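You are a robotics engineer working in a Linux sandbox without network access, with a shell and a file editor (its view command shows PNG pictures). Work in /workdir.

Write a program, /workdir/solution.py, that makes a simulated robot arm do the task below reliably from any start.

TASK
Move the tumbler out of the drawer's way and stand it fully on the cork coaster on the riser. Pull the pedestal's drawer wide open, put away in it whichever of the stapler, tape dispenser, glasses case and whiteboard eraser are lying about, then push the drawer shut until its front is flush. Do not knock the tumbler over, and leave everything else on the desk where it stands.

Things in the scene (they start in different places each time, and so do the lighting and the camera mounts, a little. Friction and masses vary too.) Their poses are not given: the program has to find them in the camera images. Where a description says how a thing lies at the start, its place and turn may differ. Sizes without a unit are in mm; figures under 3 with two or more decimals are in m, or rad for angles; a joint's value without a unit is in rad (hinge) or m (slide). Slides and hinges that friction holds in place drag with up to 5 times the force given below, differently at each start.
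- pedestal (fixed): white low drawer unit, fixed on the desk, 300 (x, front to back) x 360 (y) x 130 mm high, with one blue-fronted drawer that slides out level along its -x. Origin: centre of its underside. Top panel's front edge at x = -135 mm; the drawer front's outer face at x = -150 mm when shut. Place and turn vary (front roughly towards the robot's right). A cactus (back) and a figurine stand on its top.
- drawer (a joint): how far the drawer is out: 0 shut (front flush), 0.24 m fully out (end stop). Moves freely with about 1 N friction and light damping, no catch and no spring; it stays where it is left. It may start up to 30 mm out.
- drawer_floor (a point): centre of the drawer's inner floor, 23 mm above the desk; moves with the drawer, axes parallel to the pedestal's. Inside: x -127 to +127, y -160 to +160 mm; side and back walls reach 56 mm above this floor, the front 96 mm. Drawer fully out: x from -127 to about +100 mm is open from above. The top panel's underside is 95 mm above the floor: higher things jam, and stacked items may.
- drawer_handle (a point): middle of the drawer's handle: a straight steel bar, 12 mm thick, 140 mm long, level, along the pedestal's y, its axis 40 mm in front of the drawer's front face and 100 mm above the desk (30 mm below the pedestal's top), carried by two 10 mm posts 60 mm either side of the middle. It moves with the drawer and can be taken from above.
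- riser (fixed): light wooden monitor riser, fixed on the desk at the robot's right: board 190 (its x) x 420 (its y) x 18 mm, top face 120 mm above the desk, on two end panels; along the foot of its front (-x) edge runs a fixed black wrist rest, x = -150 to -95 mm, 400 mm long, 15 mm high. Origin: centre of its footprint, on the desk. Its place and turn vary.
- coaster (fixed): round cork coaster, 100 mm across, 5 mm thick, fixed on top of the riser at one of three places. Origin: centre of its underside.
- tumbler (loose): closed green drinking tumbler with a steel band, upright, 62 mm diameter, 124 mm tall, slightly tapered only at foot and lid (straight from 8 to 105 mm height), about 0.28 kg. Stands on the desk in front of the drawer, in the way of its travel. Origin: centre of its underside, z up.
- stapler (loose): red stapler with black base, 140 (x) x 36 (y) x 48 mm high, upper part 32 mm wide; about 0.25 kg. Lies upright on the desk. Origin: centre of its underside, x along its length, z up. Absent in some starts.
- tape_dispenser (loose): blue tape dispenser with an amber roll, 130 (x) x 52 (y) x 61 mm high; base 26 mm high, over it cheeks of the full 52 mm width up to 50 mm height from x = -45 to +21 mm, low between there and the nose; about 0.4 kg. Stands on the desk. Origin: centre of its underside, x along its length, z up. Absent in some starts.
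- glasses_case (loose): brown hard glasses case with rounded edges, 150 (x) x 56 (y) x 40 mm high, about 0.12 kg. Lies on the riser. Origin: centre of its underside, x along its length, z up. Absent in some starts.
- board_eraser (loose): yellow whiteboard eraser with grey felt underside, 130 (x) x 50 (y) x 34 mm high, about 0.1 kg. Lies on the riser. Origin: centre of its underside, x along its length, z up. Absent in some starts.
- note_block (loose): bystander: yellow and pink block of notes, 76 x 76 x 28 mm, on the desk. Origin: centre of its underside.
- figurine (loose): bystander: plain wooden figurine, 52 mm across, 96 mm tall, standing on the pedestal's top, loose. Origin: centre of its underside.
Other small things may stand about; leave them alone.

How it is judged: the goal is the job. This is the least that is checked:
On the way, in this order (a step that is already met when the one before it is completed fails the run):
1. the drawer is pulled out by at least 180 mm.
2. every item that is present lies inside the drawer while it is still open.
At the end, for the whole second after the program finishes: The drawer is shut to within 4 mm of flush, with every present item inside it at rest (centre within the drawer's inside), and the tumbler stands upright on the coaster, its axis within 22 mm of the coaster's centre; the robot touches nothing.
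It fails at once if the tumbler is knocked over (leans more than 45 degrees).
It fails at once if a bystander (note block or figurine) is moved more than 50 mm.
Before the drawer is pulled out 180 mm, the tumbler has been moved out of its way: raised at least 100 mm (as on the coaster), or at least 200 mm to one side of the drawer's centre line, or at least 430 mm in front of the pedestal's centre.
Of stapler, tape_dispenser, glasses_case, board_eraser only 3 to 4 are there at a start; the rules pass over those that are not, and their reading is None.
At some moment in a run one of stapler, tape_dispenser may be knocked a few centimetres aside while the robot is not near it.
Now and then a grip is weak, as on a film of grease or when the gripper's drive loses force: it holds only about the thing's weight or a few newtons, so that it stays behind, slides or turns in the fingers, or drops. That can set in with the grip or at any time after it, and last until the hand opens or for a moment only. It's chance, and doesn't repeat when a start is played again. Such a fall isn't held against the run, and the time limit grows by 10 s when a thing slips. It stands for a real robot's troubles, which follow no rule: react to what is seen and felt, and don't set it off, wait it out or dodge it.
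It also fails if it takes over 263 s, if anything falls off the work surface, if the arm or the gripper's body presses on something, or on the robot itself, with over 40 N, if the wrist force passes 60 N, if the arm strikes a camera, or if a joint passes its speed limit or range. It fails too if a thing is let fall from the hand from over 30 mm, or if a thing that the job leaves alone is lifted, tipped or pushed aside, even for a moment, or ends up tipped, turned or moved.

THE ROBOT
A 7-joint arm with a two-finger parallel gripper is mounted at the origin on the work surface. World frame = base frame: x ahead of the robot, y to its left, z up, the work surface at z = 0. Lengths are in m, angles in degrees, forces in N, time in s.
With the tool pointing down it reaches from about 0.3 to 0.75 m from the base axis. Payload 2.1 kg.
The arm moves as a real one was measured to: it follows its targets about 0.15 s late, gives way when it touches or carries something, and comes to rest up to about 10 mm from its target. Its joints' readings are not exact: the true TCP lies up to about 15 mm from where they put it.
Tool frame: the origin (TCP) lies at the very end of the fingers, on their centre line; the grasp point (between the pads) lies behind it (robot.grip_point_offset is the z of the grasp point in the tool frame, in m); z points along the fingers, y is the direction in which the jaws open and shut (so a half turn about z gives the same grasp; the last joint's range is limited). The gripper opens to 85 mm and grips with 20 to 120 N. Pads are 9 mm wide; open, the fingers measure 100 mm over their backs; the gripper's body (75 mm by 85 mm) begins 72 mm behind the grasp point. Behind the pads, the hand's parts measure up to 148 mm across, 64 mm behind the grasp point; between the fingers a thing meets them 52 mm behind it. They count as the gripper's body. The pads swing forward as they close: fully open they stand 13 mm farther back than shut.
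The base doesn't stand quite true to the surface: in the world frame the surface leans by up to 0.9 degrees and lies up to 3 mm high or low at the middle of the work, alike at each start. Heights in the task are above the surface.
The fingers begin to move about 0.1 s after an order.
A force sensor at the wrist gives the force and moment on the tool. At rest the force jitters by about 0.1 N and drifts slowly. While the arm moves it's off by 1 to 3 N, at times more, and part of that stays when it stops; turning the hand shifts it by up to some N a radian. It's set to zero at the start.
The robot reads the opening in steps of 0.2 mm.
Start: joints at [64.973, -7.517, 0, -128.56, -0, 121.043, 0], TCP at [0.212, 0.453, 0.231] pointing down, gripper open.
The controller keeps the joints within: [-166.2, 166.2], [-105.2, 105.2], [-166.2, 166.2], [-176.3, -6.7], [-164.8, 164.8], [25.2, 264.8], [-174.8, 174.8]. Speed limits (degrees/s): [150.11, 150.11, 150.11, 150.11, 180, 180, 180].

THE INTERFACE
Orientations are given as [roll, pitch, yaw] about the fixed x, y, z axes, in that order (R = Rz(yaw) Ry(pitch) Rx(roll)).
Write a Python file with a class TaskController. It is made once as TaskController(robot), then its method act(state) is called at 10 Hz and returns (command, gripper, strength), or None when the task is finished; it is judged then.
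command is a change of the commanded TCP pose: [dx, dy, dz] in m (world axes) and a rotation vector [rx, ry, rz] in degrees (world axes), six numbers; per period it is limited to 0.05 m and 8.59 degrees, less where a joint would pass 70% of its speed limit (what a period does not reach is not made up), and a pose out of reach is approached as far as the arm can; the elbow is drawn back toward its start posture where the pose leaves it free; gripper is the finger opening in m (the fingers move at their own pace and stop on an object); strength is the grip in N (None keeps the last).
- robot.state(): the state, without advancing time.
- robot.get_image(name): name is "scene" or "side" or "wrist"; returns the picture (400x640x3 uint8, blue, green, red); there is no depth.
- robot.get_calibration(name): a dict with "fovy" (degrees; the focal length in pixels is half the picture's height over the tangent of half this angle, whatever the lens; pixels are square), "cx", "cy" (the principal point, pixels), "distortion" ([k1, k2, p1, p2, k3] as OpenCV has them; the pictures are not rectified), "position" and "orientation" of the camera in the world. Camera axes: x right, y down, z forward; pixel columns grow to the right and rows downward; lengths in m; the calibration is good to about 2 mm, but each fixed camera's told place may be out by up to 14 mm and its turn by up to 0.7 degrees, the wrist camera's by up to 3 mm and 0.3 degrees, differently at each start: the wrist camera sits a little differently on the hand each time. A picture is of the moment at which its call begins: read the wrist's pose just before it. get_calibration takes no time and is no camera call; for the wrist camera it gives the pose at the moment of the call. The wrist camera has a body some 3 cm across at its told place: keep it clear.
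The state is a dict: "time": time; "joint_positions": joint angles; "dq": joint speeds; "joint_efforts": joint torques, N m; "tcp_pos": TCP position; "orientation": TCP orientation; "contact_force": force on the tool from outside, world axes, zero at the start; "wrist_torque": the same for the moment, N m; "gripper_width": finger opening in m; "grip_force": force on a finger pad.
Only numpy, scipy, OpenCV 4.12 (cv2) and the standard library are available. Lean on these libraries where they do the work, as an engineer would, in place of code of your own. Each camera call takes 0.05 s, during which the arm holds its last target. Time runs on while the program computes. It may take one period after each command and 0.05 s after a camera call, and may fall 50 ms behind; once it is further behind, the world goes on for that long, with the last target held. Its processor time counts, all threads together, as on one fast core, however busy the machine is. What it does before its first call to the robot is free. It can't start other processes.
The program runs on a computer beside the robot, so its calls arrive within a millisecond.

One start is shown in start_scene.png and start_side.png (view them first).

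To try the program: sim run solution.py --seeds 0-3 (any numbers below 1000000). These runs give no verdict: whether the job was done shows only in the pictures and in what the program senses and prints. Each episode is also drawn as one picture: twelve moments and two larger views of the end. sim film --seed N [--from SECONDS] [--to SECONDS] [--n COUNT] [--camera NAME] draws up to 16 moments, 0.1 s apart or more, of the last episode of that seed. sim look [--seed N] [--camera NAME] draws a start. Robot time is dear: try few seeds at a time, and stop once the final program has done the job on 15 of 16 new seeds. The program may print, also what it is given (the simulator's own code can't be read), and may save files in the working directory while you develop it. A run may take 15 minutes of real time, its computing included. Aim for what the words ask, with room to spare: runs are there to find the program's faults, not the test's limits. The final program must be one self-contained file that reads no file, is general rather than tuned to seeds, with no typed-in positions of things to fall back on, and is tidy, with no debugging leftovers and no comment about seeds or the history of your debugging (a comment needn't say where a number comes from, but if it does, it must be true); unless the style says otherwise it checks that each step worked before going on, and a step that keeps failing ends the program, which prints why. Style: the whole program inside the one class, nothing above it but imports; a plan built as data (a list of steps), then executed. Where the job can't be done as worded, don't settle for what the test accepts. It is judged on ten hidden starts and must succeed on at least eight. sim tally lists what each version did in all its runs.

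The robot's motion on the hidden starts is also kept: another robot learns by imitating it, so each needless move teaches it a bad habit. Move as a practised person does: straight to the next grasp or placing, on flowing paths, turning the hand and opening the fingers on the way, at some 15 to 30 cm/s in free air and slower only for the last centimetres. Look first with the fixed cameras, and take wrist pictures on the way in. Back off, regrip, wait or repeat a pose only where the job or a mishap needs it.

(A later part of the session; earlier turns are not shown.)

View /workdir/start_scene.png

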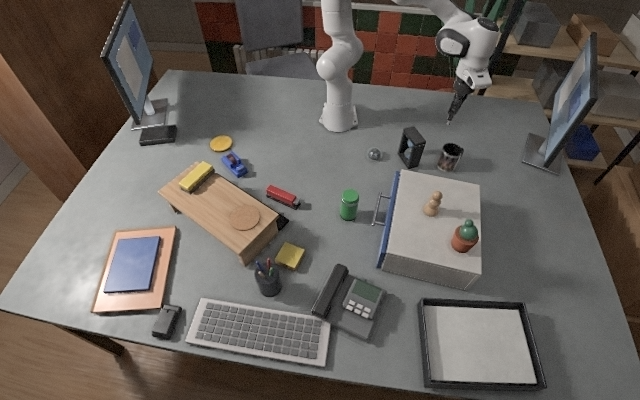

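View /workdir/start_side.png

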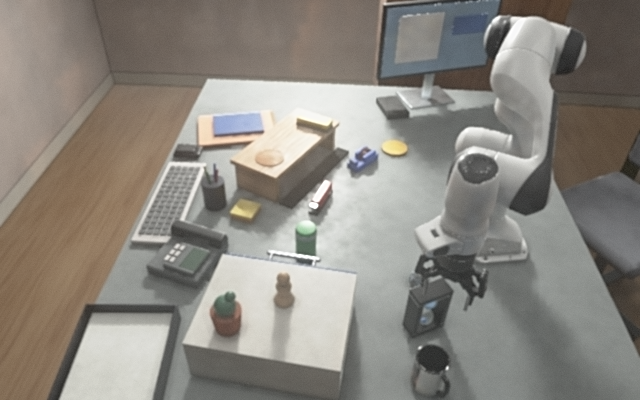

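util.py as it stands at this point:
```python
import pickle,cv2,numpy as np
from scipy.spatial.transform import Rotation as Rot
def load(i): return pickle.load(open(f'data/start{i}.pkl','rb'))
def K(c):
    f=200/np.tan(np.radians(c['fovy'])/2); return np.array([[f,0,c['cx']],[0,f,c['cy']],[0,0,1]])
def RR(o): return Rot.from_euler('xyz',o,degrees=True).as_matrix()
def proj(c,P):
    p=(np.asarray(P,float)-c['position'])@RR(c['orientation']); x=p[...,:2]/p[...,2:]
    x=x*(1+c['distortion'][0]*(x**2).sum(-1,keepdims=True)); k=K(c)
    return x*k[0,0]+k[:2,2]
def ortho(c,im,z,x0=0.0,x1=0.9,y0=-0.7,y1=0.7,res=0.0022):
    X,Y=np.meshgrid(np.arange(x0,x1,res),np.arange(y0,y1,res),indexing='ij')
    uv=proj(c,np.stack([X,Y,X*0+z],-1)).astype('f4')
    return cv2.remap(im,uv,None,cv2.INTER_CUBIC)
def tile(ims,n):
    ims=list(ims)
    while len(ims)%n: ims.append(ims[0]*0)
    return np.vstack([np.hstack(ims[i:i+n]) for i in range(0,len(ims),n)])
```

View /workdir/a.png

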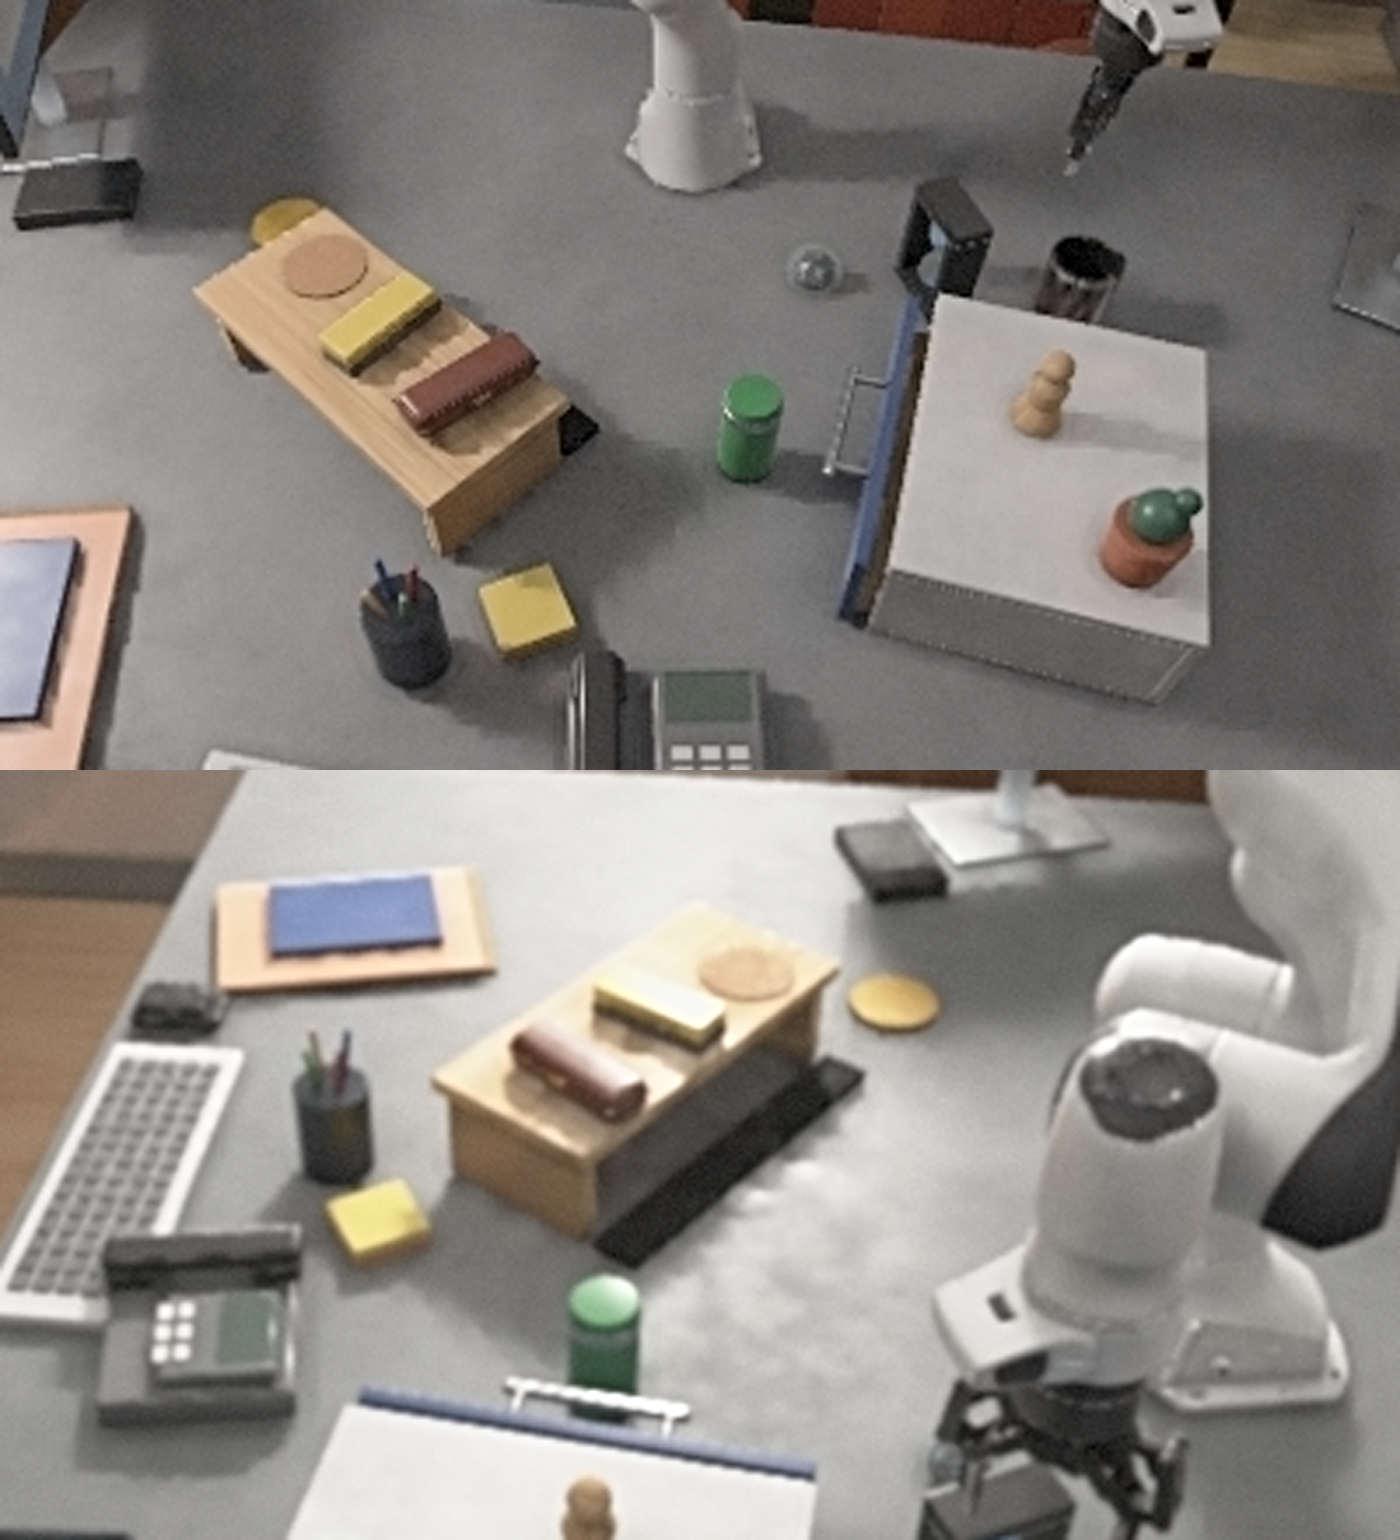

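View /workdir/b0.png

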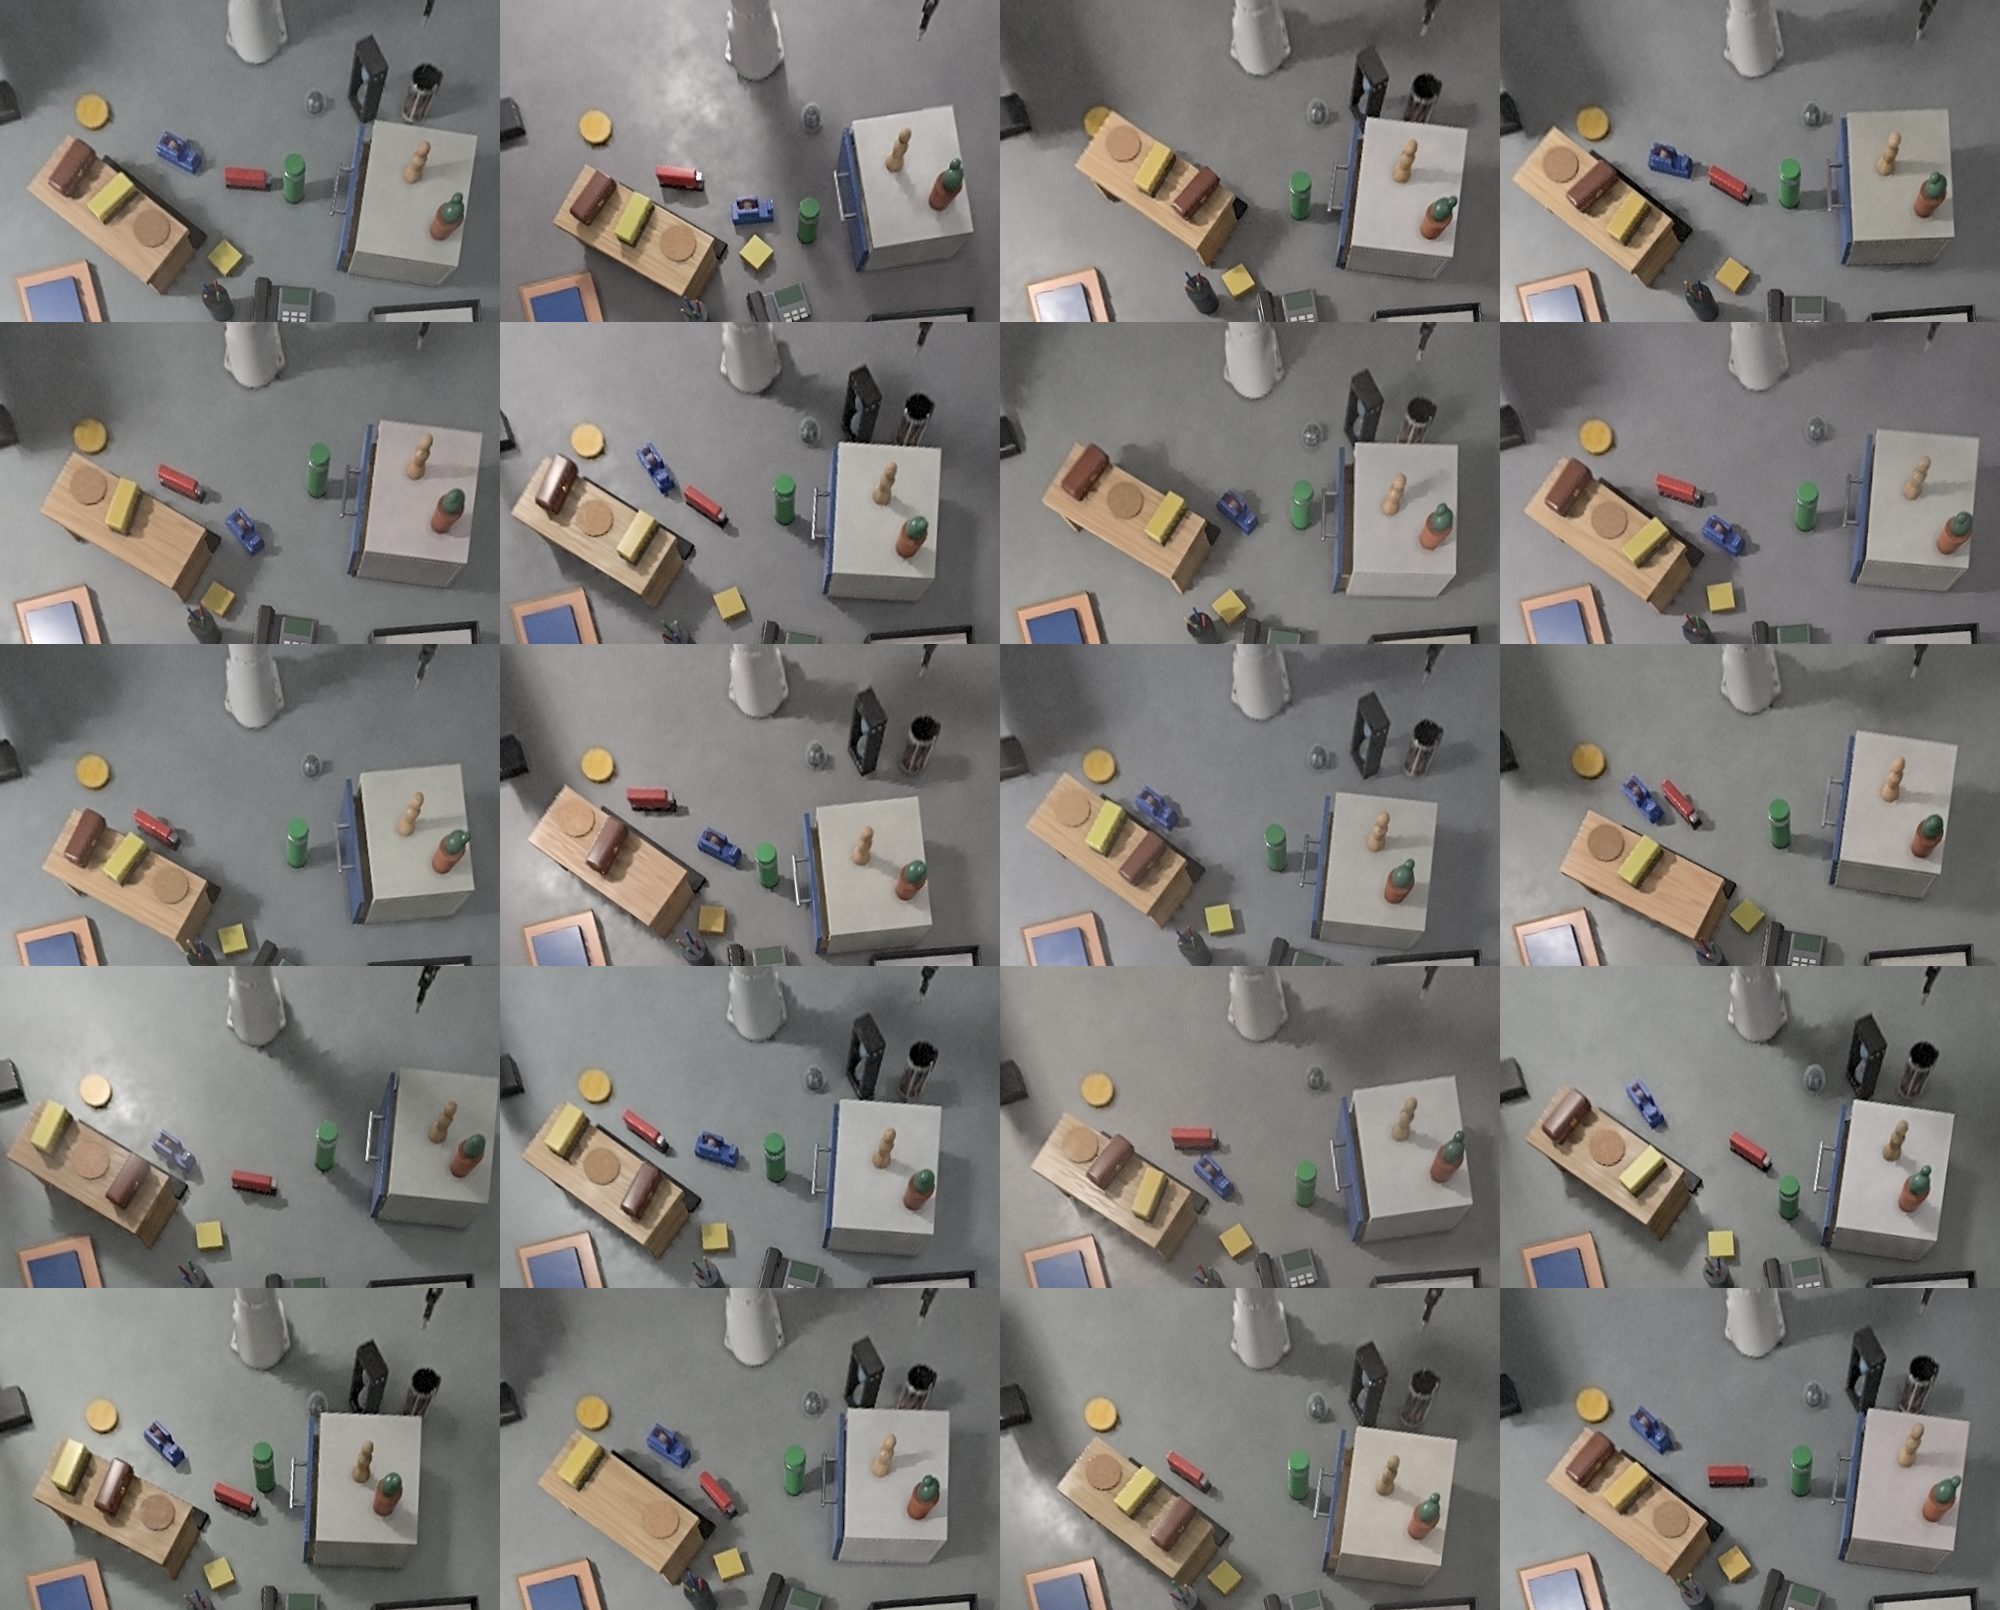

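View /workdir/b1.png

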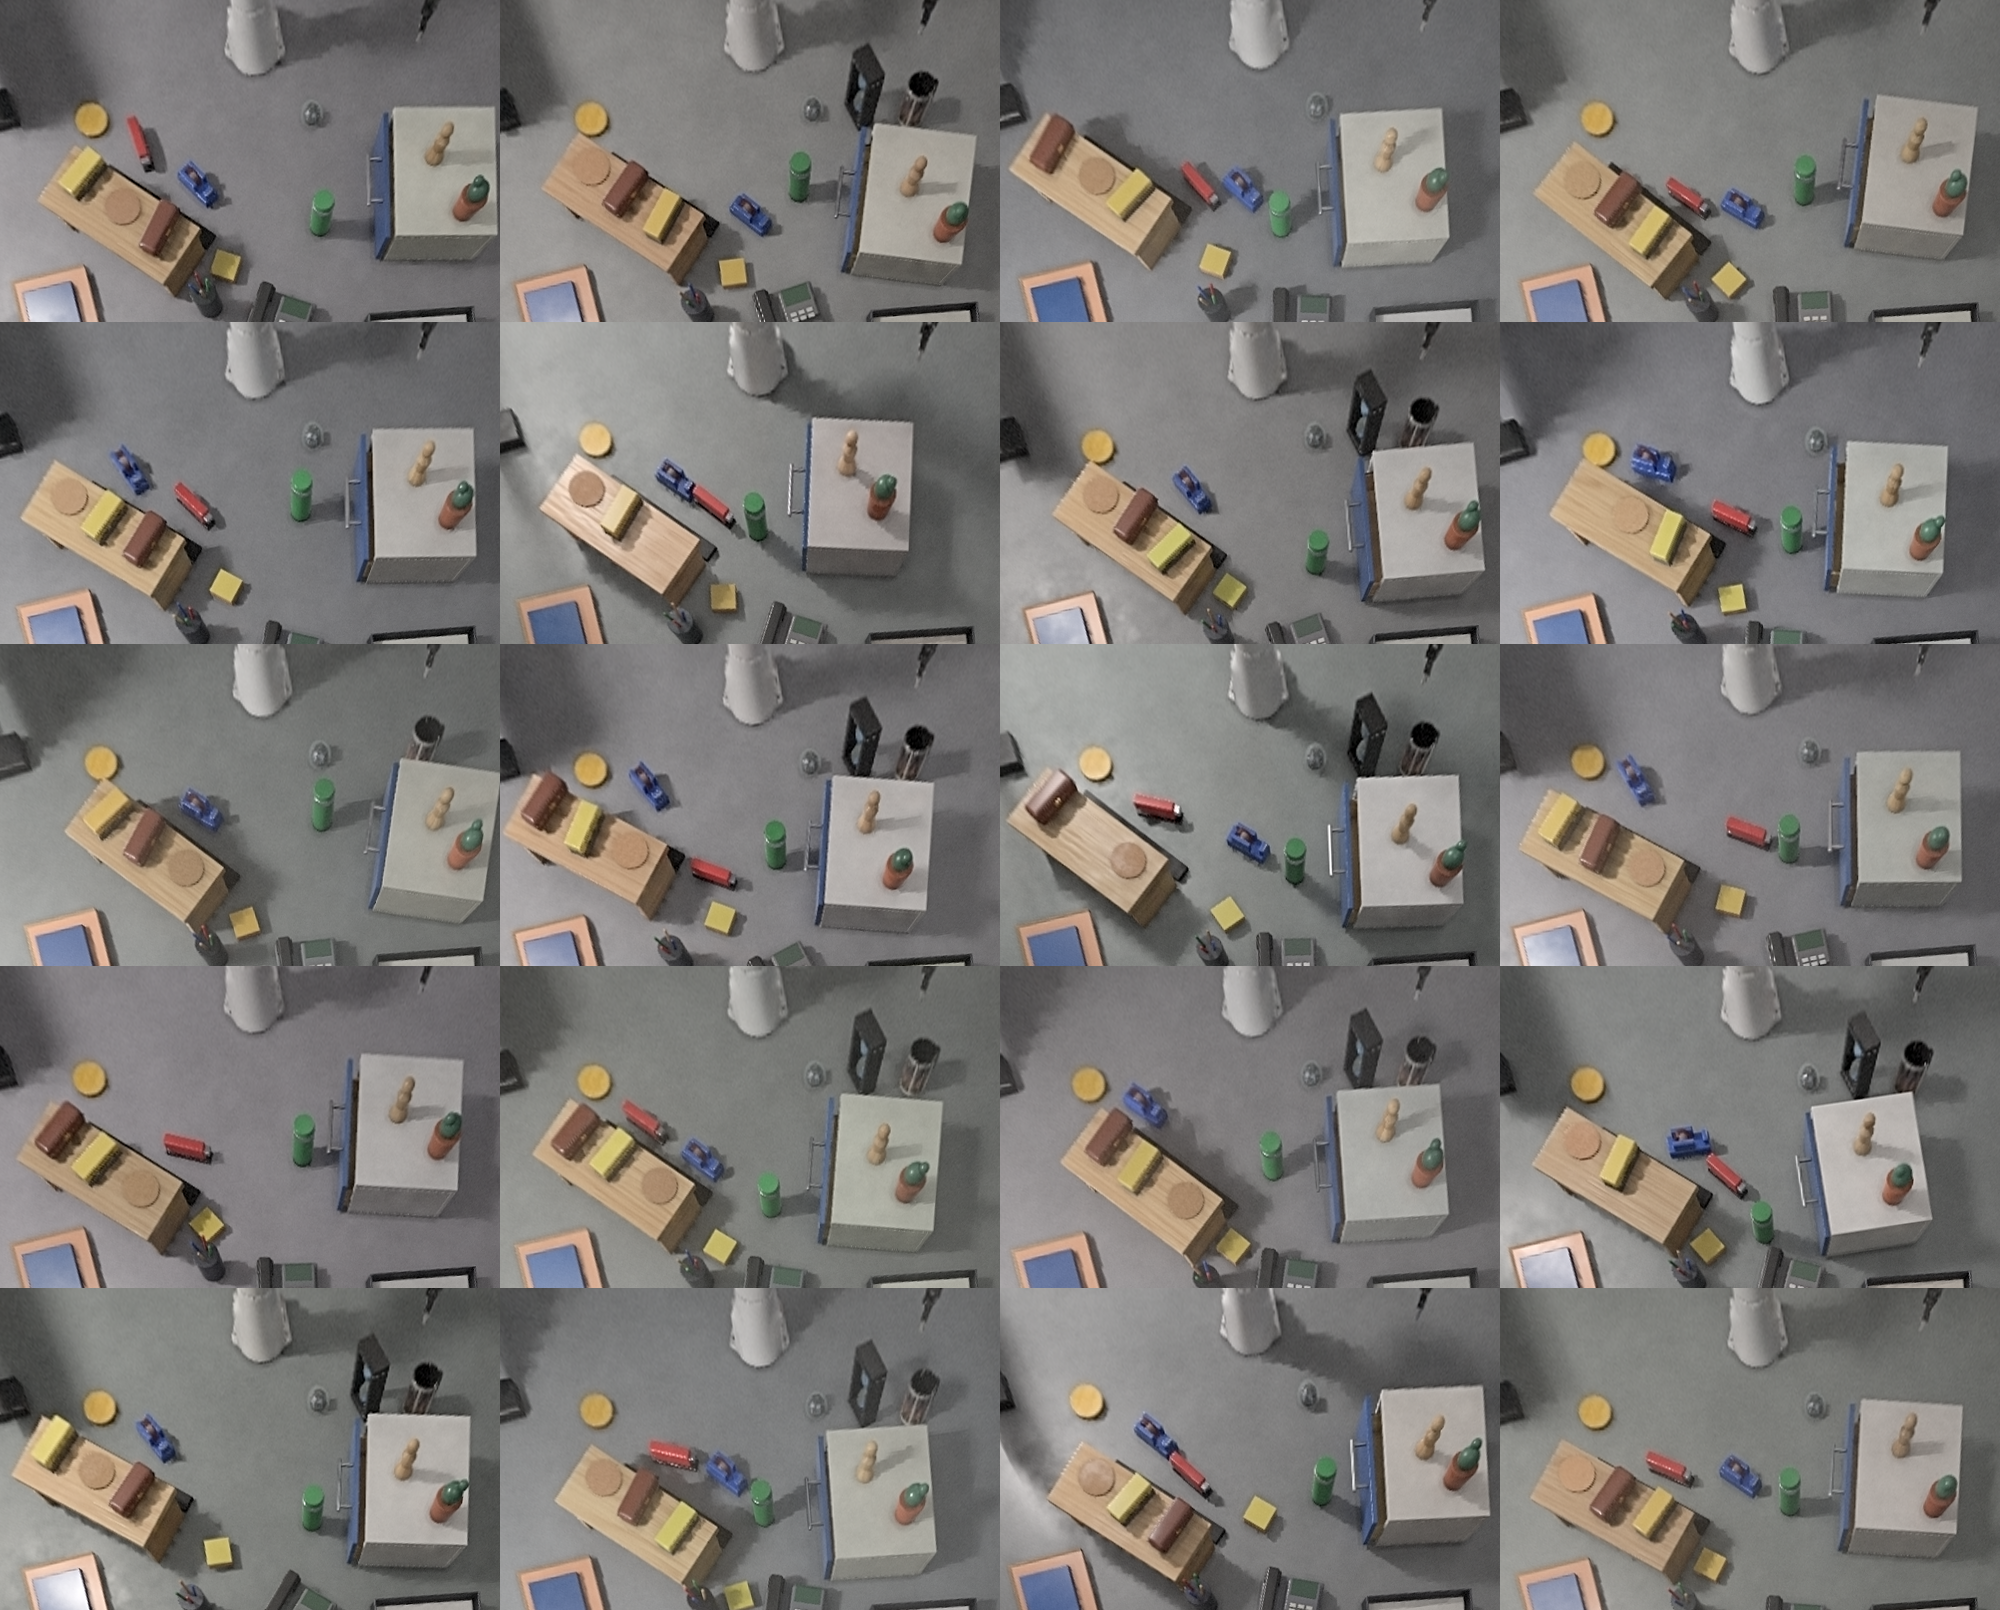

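```bash
cd /workdir; cat > fly.py <<'E'
import numpy as np, pickle
class TaskController:
    def __init__(s, robot):
        s.r=robot; s.g=s.run(); s.log=[]; s.pics=[]
    def act(s, st):
        s.st=st
        return next(s.g,None)
    def run(s):
        p=np.r_[s.st['tcp_pos'],s.st['orientation'][2]]
        for q,w in [((.45,.12,.27,80),.085),((.5,.22,.2,0),.036),((.42,-.1,.2,70),.06),((.45,-.35,.24,-35),0.0)]:
            q=np.array(q); n=22; u=np.linspace(0,1,n+1); u=3*u*u-2*u**3
            for k in range(n+7):
                d=(q-p)*(u[k+1]-u[k]) if k<n else np.zeros(4)
                s.log.append((s.st,p+(q-p)*u[min(k+1,n)]))
                if k in(14,n+6):
                    s.pics.append((s.r.state(),s.r.get_calibration('wrist'),s.r.get_image('wrist')))
                if k==n+6: s.pics.append((s.r.state(),s.r.get_calibration('side'),s.r.get_image('side')))
                yield [*d[:3],0,0,d[3]],w,40
            p=q
        pickle.dump((s.log,s.pics),open('data/fly_%.5f.pkl'%s.r.get_calibration('scene')['position'][0],'wb'))
E
time sim run fly.py --seeds 0-1;  sim run fly.py --seeds 12; python3 - <<'E'
from util import *
import glob
np.set_printoptions(precision=1,suppress=True,linewidth=200)
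ims=[]
for f in sorted(glob.glob('data/fly*')):
    log,pics=pickle.load(open(f,'rb'))
    ims+=[pics[i][2] for i in(1,4,7,10)]
    for i in (28,57,86,115):
        st,c=log[i];print(f,(st['tcp_pos']-c[:3])*1e3,st['orientation']-[0,0,c[3]],st['contact_force'])
for st,c in log[:60]: print('%.2f'%st['time'],c*[1e3,1e3,1e3,1],st['tcp_pos']*1e3,st['orientation'],st['contact_force'],round(st['gripper_width']*1e3,1))
cv2.imwrite('a.png',tile([ims[4*j+i] for i in range(4) for j in range(3)],3))
E
```

View /workdir/a.png

```text
seed 0: ran (13.5 s)
  peaks (forces smoothed over 0.04 s; joint_speed as a share of its limit): {'wrist_N': 1.78, 'joint_speed': 0.38}
seed 1: ran (13.5 s)
  peaks (forces smoothed over 0.04 s; joint_speed as a share of its limit): {'wrist_N': 1.78, 'joint_speed': 0.38}
seed 0 drawn, picture: /workdir/pics/film_44_0.png
seed 1 drawn, picture: /workdir/pics/film_44_1.png
2 run
seed 12: ran (13.5 s)
  peaks (forces smoothed over 0.04 s; joint_speed as a share of its limit): {'wrist_N': 1.78, 'joint_speed': 0.38}
seed 12 drawn, picture: /workdir/pics/film_45_12.png
1 run
data/fly_1.24354.pkl [ 1.6  0.5 -0.6] [178.6  -0.3  -0.6] [-1.5 -0.   0.1]
data/fly_1.24354.pkl [-5.1 -5.4  0.6] [178.9   0.3   1. ] [ 4.4 -4.2 -0.1]
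data/fly_1.24354.pkl [-1.4  1.7 -1.4] [-178.6    0.5   -0.8] [-0.9  0.1  0.1]
data/fly_1.24354.pkl [-0.6 -1.  -0.8] [179.2  -1.1   1.1] [ 4.5 -7.5  0. ]
data/fly_1.24857.pkl [ 1.6  0.5 -0.6] [178.6  -0.3  -0.5] [-0.1  0.  -0.1]
data/fly_1.24857.pkl [-5.1 -5.4  0.6] [178.9   0.3   1. ] [ 0.1  1.2 -0.2]
data/fly_1.24857.pkl [-1.5  1.7 -1.4] [-178.5    0.5   -0.8] [-0.3 -0.1  0.1]
data/fly_1.24857.pkl [-0.7 -1.  -0.8] [179.2  -1.1   1. ] [0.8 1.6 0.3]
data/fly_1.24974.pkl [ 1.6  0.4 -0.6] [178.6  -0.3  -0.6] [ 0.8  0.9 -0. ]
data/fly_1.24974.pkl [-5.1 -5.4  0.6] [178.9   0.3   1. ] [-4.2 -0.2  0.2]
data/fly_1.24974.pkl [-1.5  1.7 -1.4] [-178.5    0.5   -0.8] [ 0.2  0.3 -0.3]
data/fly_1.24974.pkl [-0.7 -1.1 -0.8] [179.2  -1.1   1. ] [-5.5  1.1 -0.2]
0.00 [212.7 450.5 231.2  65.1] [211.3 452.5 231. ] [-180.    0.   65.] [0. 0. 0.] 85.5
0.10 [216.8 444.8 231.9  65.3] [211.3 452.5 231. ] [-180.    0.   65.] [ 0.1 -0.   0. ] 85.5
0.20 [223.4 435.6 233.   65.7] [211.4 452.4 231. ] [-180.    0.   65.] [-0.3  0.2  0.1] 84.9
0.30 [232.1 423.5 234.4  66.3] [213.6 450.8 230.4] [-180.     0.1   64.7] [-0.8  0.7  0.3] 84.9
0.40 [242.6 408.8 236.1  66.9] [219.8 445.9 229.3] [-179.9    0.3   64.7] [-0.4  0.7  0.5] 84.9
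0.50 [254.8 391.8 238.1  67.7] [229.5 436.8 229.1] [-179.7    0.3   64.8] [-0.3  1.6  0.3] 84.9
0.60 [268.4 372.9 240.3  68.6] [241.2 424.3 230.6] [-179.6    0.2   65.2] [-0.   1.  -0.3] 84.9
0.70 [283.  352.6 242.7  69.5] [253.9 408.3 233. ] [-179.5    0.1   65.7] [ 0.3  0.4 -1.2] 84.9
0.80 [298.4 331.1 245.2  70.5] [267.4 389.7 236. ] [-179.5    0.    66.4] [-0.3 -0.1  0.1] 84.9
0.90 [314.4 308.9 247.8  71.5] [281.9 369.2 238.9] [-179.6   -0.    67.2] [-0.   0.8 -0. ] 84.9
1.00 [330.6 286.2 250.5  72.5] [297.4 347.4 241.6] [-179.6   -0.1   68. ] [ 0.1 -0.1  0.9] 84.9
1.10 [346.9 263.6 253.1  73.5] [313.4 324.8 244.2] [-179.6   -0.2   68.9] [-0.9  0.4 -0.2] 84.9
1.20 [362.8 241.4 255.7  74.5] [329.7 301.7 247. ] [-179.6   -0.3   69.9] [ 0.4  0.3 -0.6] 84.9
1.30 [378.3 219.9 258.3  75.5] [346.  278.6 249.8] [-179.7   -0.4   70.9] [-0.1  0.3  1.4] 84.9
1.40 [392.9 199.6 260.7  76.4] [361.9 255.8 252.4] [-179.8   -0.6   71.9] [ 1.4  0.8 -0.3] 84.9
1.55 [406.4 180.7 262.9  77.3] [381.6 225.2 254.5] [-179.8   -0.9   73.2] [ 1.2 -0.4  0. ] 84.9
1.65 [418.6 163.7 264.9  78. ] [390.4 211.7 255.7] [-179.9   -1.1   74.1] [-0.3  2.3 -0.7] 84.9
1.75 [429.2 149.  266.6  78.7] [401.6 195.3 258.4] [179.8  -1.2  75.1] [-0.   1.5 -0.8] 84.9
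1.85 [437.9 136.9 268.   79.2] [413.9 176.1 262.1] [179.6  -1.5  75.8] [1.4 0.8 1.9] 84.9
1.95 [444.4 127.7 269.1  79.7] [424.6 158.6 265.7] [179.5  -1.8  76.6] [ 1.9  0.4 -0.4] 84.9
2.05 [448.6 122.  269.8  79.9] [433.5 144.9 268.1] [179.3  -1.9  77.3] [0.7 0.  0.3] 84.9
2.15 [450. 120. 270.  80.] [440.8 134.9 269.1] [179.1  -1.8  78. ] [ 1.   1.  -0.3] 84.9
2.25 [450. 120. 270.  80.] [446.4 127.8 269.3] [179.   -1.5  78.5] [ 1.8  0.6 -0.3] 84.9
2.35 [450. 120. 270.  80.] [450.1 123.4 268.9] [178.9  -1.2  78.9] [1.1 0.5 0.1] 84.9
2.45 [450. 120. 270.  80.] [451.5 121.7 268.5] [178.9  -1.   79.1] [ 0.9  0.4 -0. ] 84.9
2.55 [450. 120. 270.  80.] [451.5 121.8 268.6] [178.8  -0.7  79.3] [ 0.6  1.  -0.3] 84.9
2.65 [450. 120. 270.  80.] [451.3 121.8 268.9] [178.7  -0.5  79.4] [0.6 1.1 0.1] 84.9
2.75 [450. 120. 270.  80.] [451.5 121.1 269.2] [178.6  -0.4  79.4] [0.7 0.8 0.1] 84.9
2.85 [450. 120. 270.  80.] [451.6 120.4 269.4] [178.6  -0.3  79.4] [ 0.8  0.9 -0. ] 84.9
3.05 [450.3 120.6 269.6  79.5] [451.6 120.1 269.2] [178.6  -0.2  79.5] [ 0.6  0.8 -0.1] 84.9
3.15 [451.2 122.3 268.4  78.1] [451.5 120.1 269.1] [178.6  -0.2  79.4] [0.7 0.9 0. ] 84.9
3.25 [452.5 125.1 266.5  75.9] [451.4 120.3 269. ] [178.6  -0.2  79.3] [ 0.9  1.  -0.3] 71.6
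3.35 [454.4 128.7 263.9  73. ] [451.  121.1 268.4] [178.8  -0.2  79.1] [ 0.2  0.3 -0.2] 56.6
3.45 [456.6 133.1 260.8  69.5] [450.8 122.7 267.2] [179.   -0.3  78.1] [0.5 0.6 0.4] 41.6
3.55 [459.1 138.3 257.2  65.4] [450.8 125.5 265.2] [179.2  -0.2  76.1] [ 0.5  0.6 -0.4] 36.1
3.65 [462.  143.9 253.2  60.9] [451.  129.3 262.6] [179.5   0.   73.3] [ 0.5  0.3 -0.9] 36.1
3.75 [465.  150.1 249.   56. ] [451.6 133.7 259.5] [179.8   0.3  69.9] [ 1.4  0.4 -0.1] 36.1
3.85 [468.3 156.5 244.4  50.8] [453.4 138.8 255.8] [179.9   0.5  65.8] [ 0.5  0.4 -0.6] 36.1
3.95 [471.6 163.2 239.8  45.4] [456.2 144.5 251.6] [179.9   0.6  61.4] [-1.3 -0.5 -1.7] 36.1
4.05 [475. 170. 235.  40.] [459.4 150.6 247. ] [179.8   0.6  56.5] [-0.2  0.5  0.3] 36.1
4.15 [478.4 176.8 230.2  34.6] [462.7 157.  242.3] [179.7   0.6  51.4] [-0.4 -0.8  0.4] 36.1
4.25 [481.7 183.5 225.6  29.2] [466.  163.6 237.6] [179.6   0.6  46.1] [-1.  -1.4 -0.3] 36.1
4.35 [485.  189.9 221.   24. ] [469.4 170.2 232.9] [179.5   0.6  40.7] [-0.8 -0.9  0.6] 36.1
4.45 [488.  196.1 216.8  19.1] [472.8 176.7 228.2] [179.4   0.6  35.4] [-2.  -0.7  0.6] 36.1
4.60 [490.9 201.7 212.8  14.6] [477.4 185.3 221.6] [179.3   0.6  28.3] [-1.5 -0.7  0.5] 36.1
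4.70 [493.4 206.9 209.2  10.5] [480.1 189.4 218.4] [179.2   0.6  24.2] [-1.8 -1.6 -0.5] 36.1
4.80 [495.6 211.3 206.1   7. ] [482.7 194.2 215.4] [179.2   0.5  19.8] [-2.7 -0.8  0.6] 36.1
4.90 [497.5 214.9 203.5   4.1] [485.2 199.5 212. ] [179.2   0.4  15.6] [-3.2 -0.4  0.2] 36.1
5.00 [498.8 217.7 201.6   1.9] [487.5 204.4 208.3] [179.1   0.4  11.7] [-3.9 -0.9  0.7] 36.1
5.10 [499.7 219.4 200.4   0.5] [489.8 208.3 205.1] [179.    0.4   8.2] [-3.4  0.1 -0.1] 36.1
5.20 [500. 220. 200.   0.] [491.8 211.2 202.7] [179.    0.3   5.4] [-3.8 -0.1  0.2] 36.1
5.30 [500. 220. 200.   0.] [493.2 213.3 201.1] [178.9   0.3   3.3] [-3.9 -0.5  0.2] 36.1
5.40 [500. 220. 200.   0.] [494.1 214.4 200.4] [178.9   0.3   2.1] [-4.  -0.4 -0.1] 36.1
5.50 [500. 220. 200.   0.] [494.5 214.7 200.3] [178.9   0.3   1.5] [-4.  -0.4  0.2] 36.1
5.60 [500. 220. 200.   0.] [494.8 214.7 200.5] [178.9   0.3   1.2] [-4.1 -0.1  0.2] 36.1
5.70 [500. 220. 200.   0.] [494.9 214.6 200.6] [178.9   0.3   1.1] [-4.1 -0.3  0.1] 36.1
5.80 [500. 220. 200.   0.] [494.9 214.6 200.6] [178.9   0.3   1. ] [-4.1 -0.3  0.2] 36.1
5.90 [500. 220. 200.   0.] [494.9 214.6 200.6] [178.9   0.3   1. ] [-4.2 -0.2  0.2] 36.1
6.10 [499.5 218.1 200.    0.4] [494.9 214.7 200.6] [178.9   0.3   1. ] [-4.2 -0.2  0.4] 36.1
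6.20 [498.1 212.5 200.    1.6] [494.9 214.6 200.6] [178.9   0.3   1. ] [-4.2 -0.1  0.3] 36.1

real	0m20.886s
user	0m0.049s
sys	0m0.005s
```

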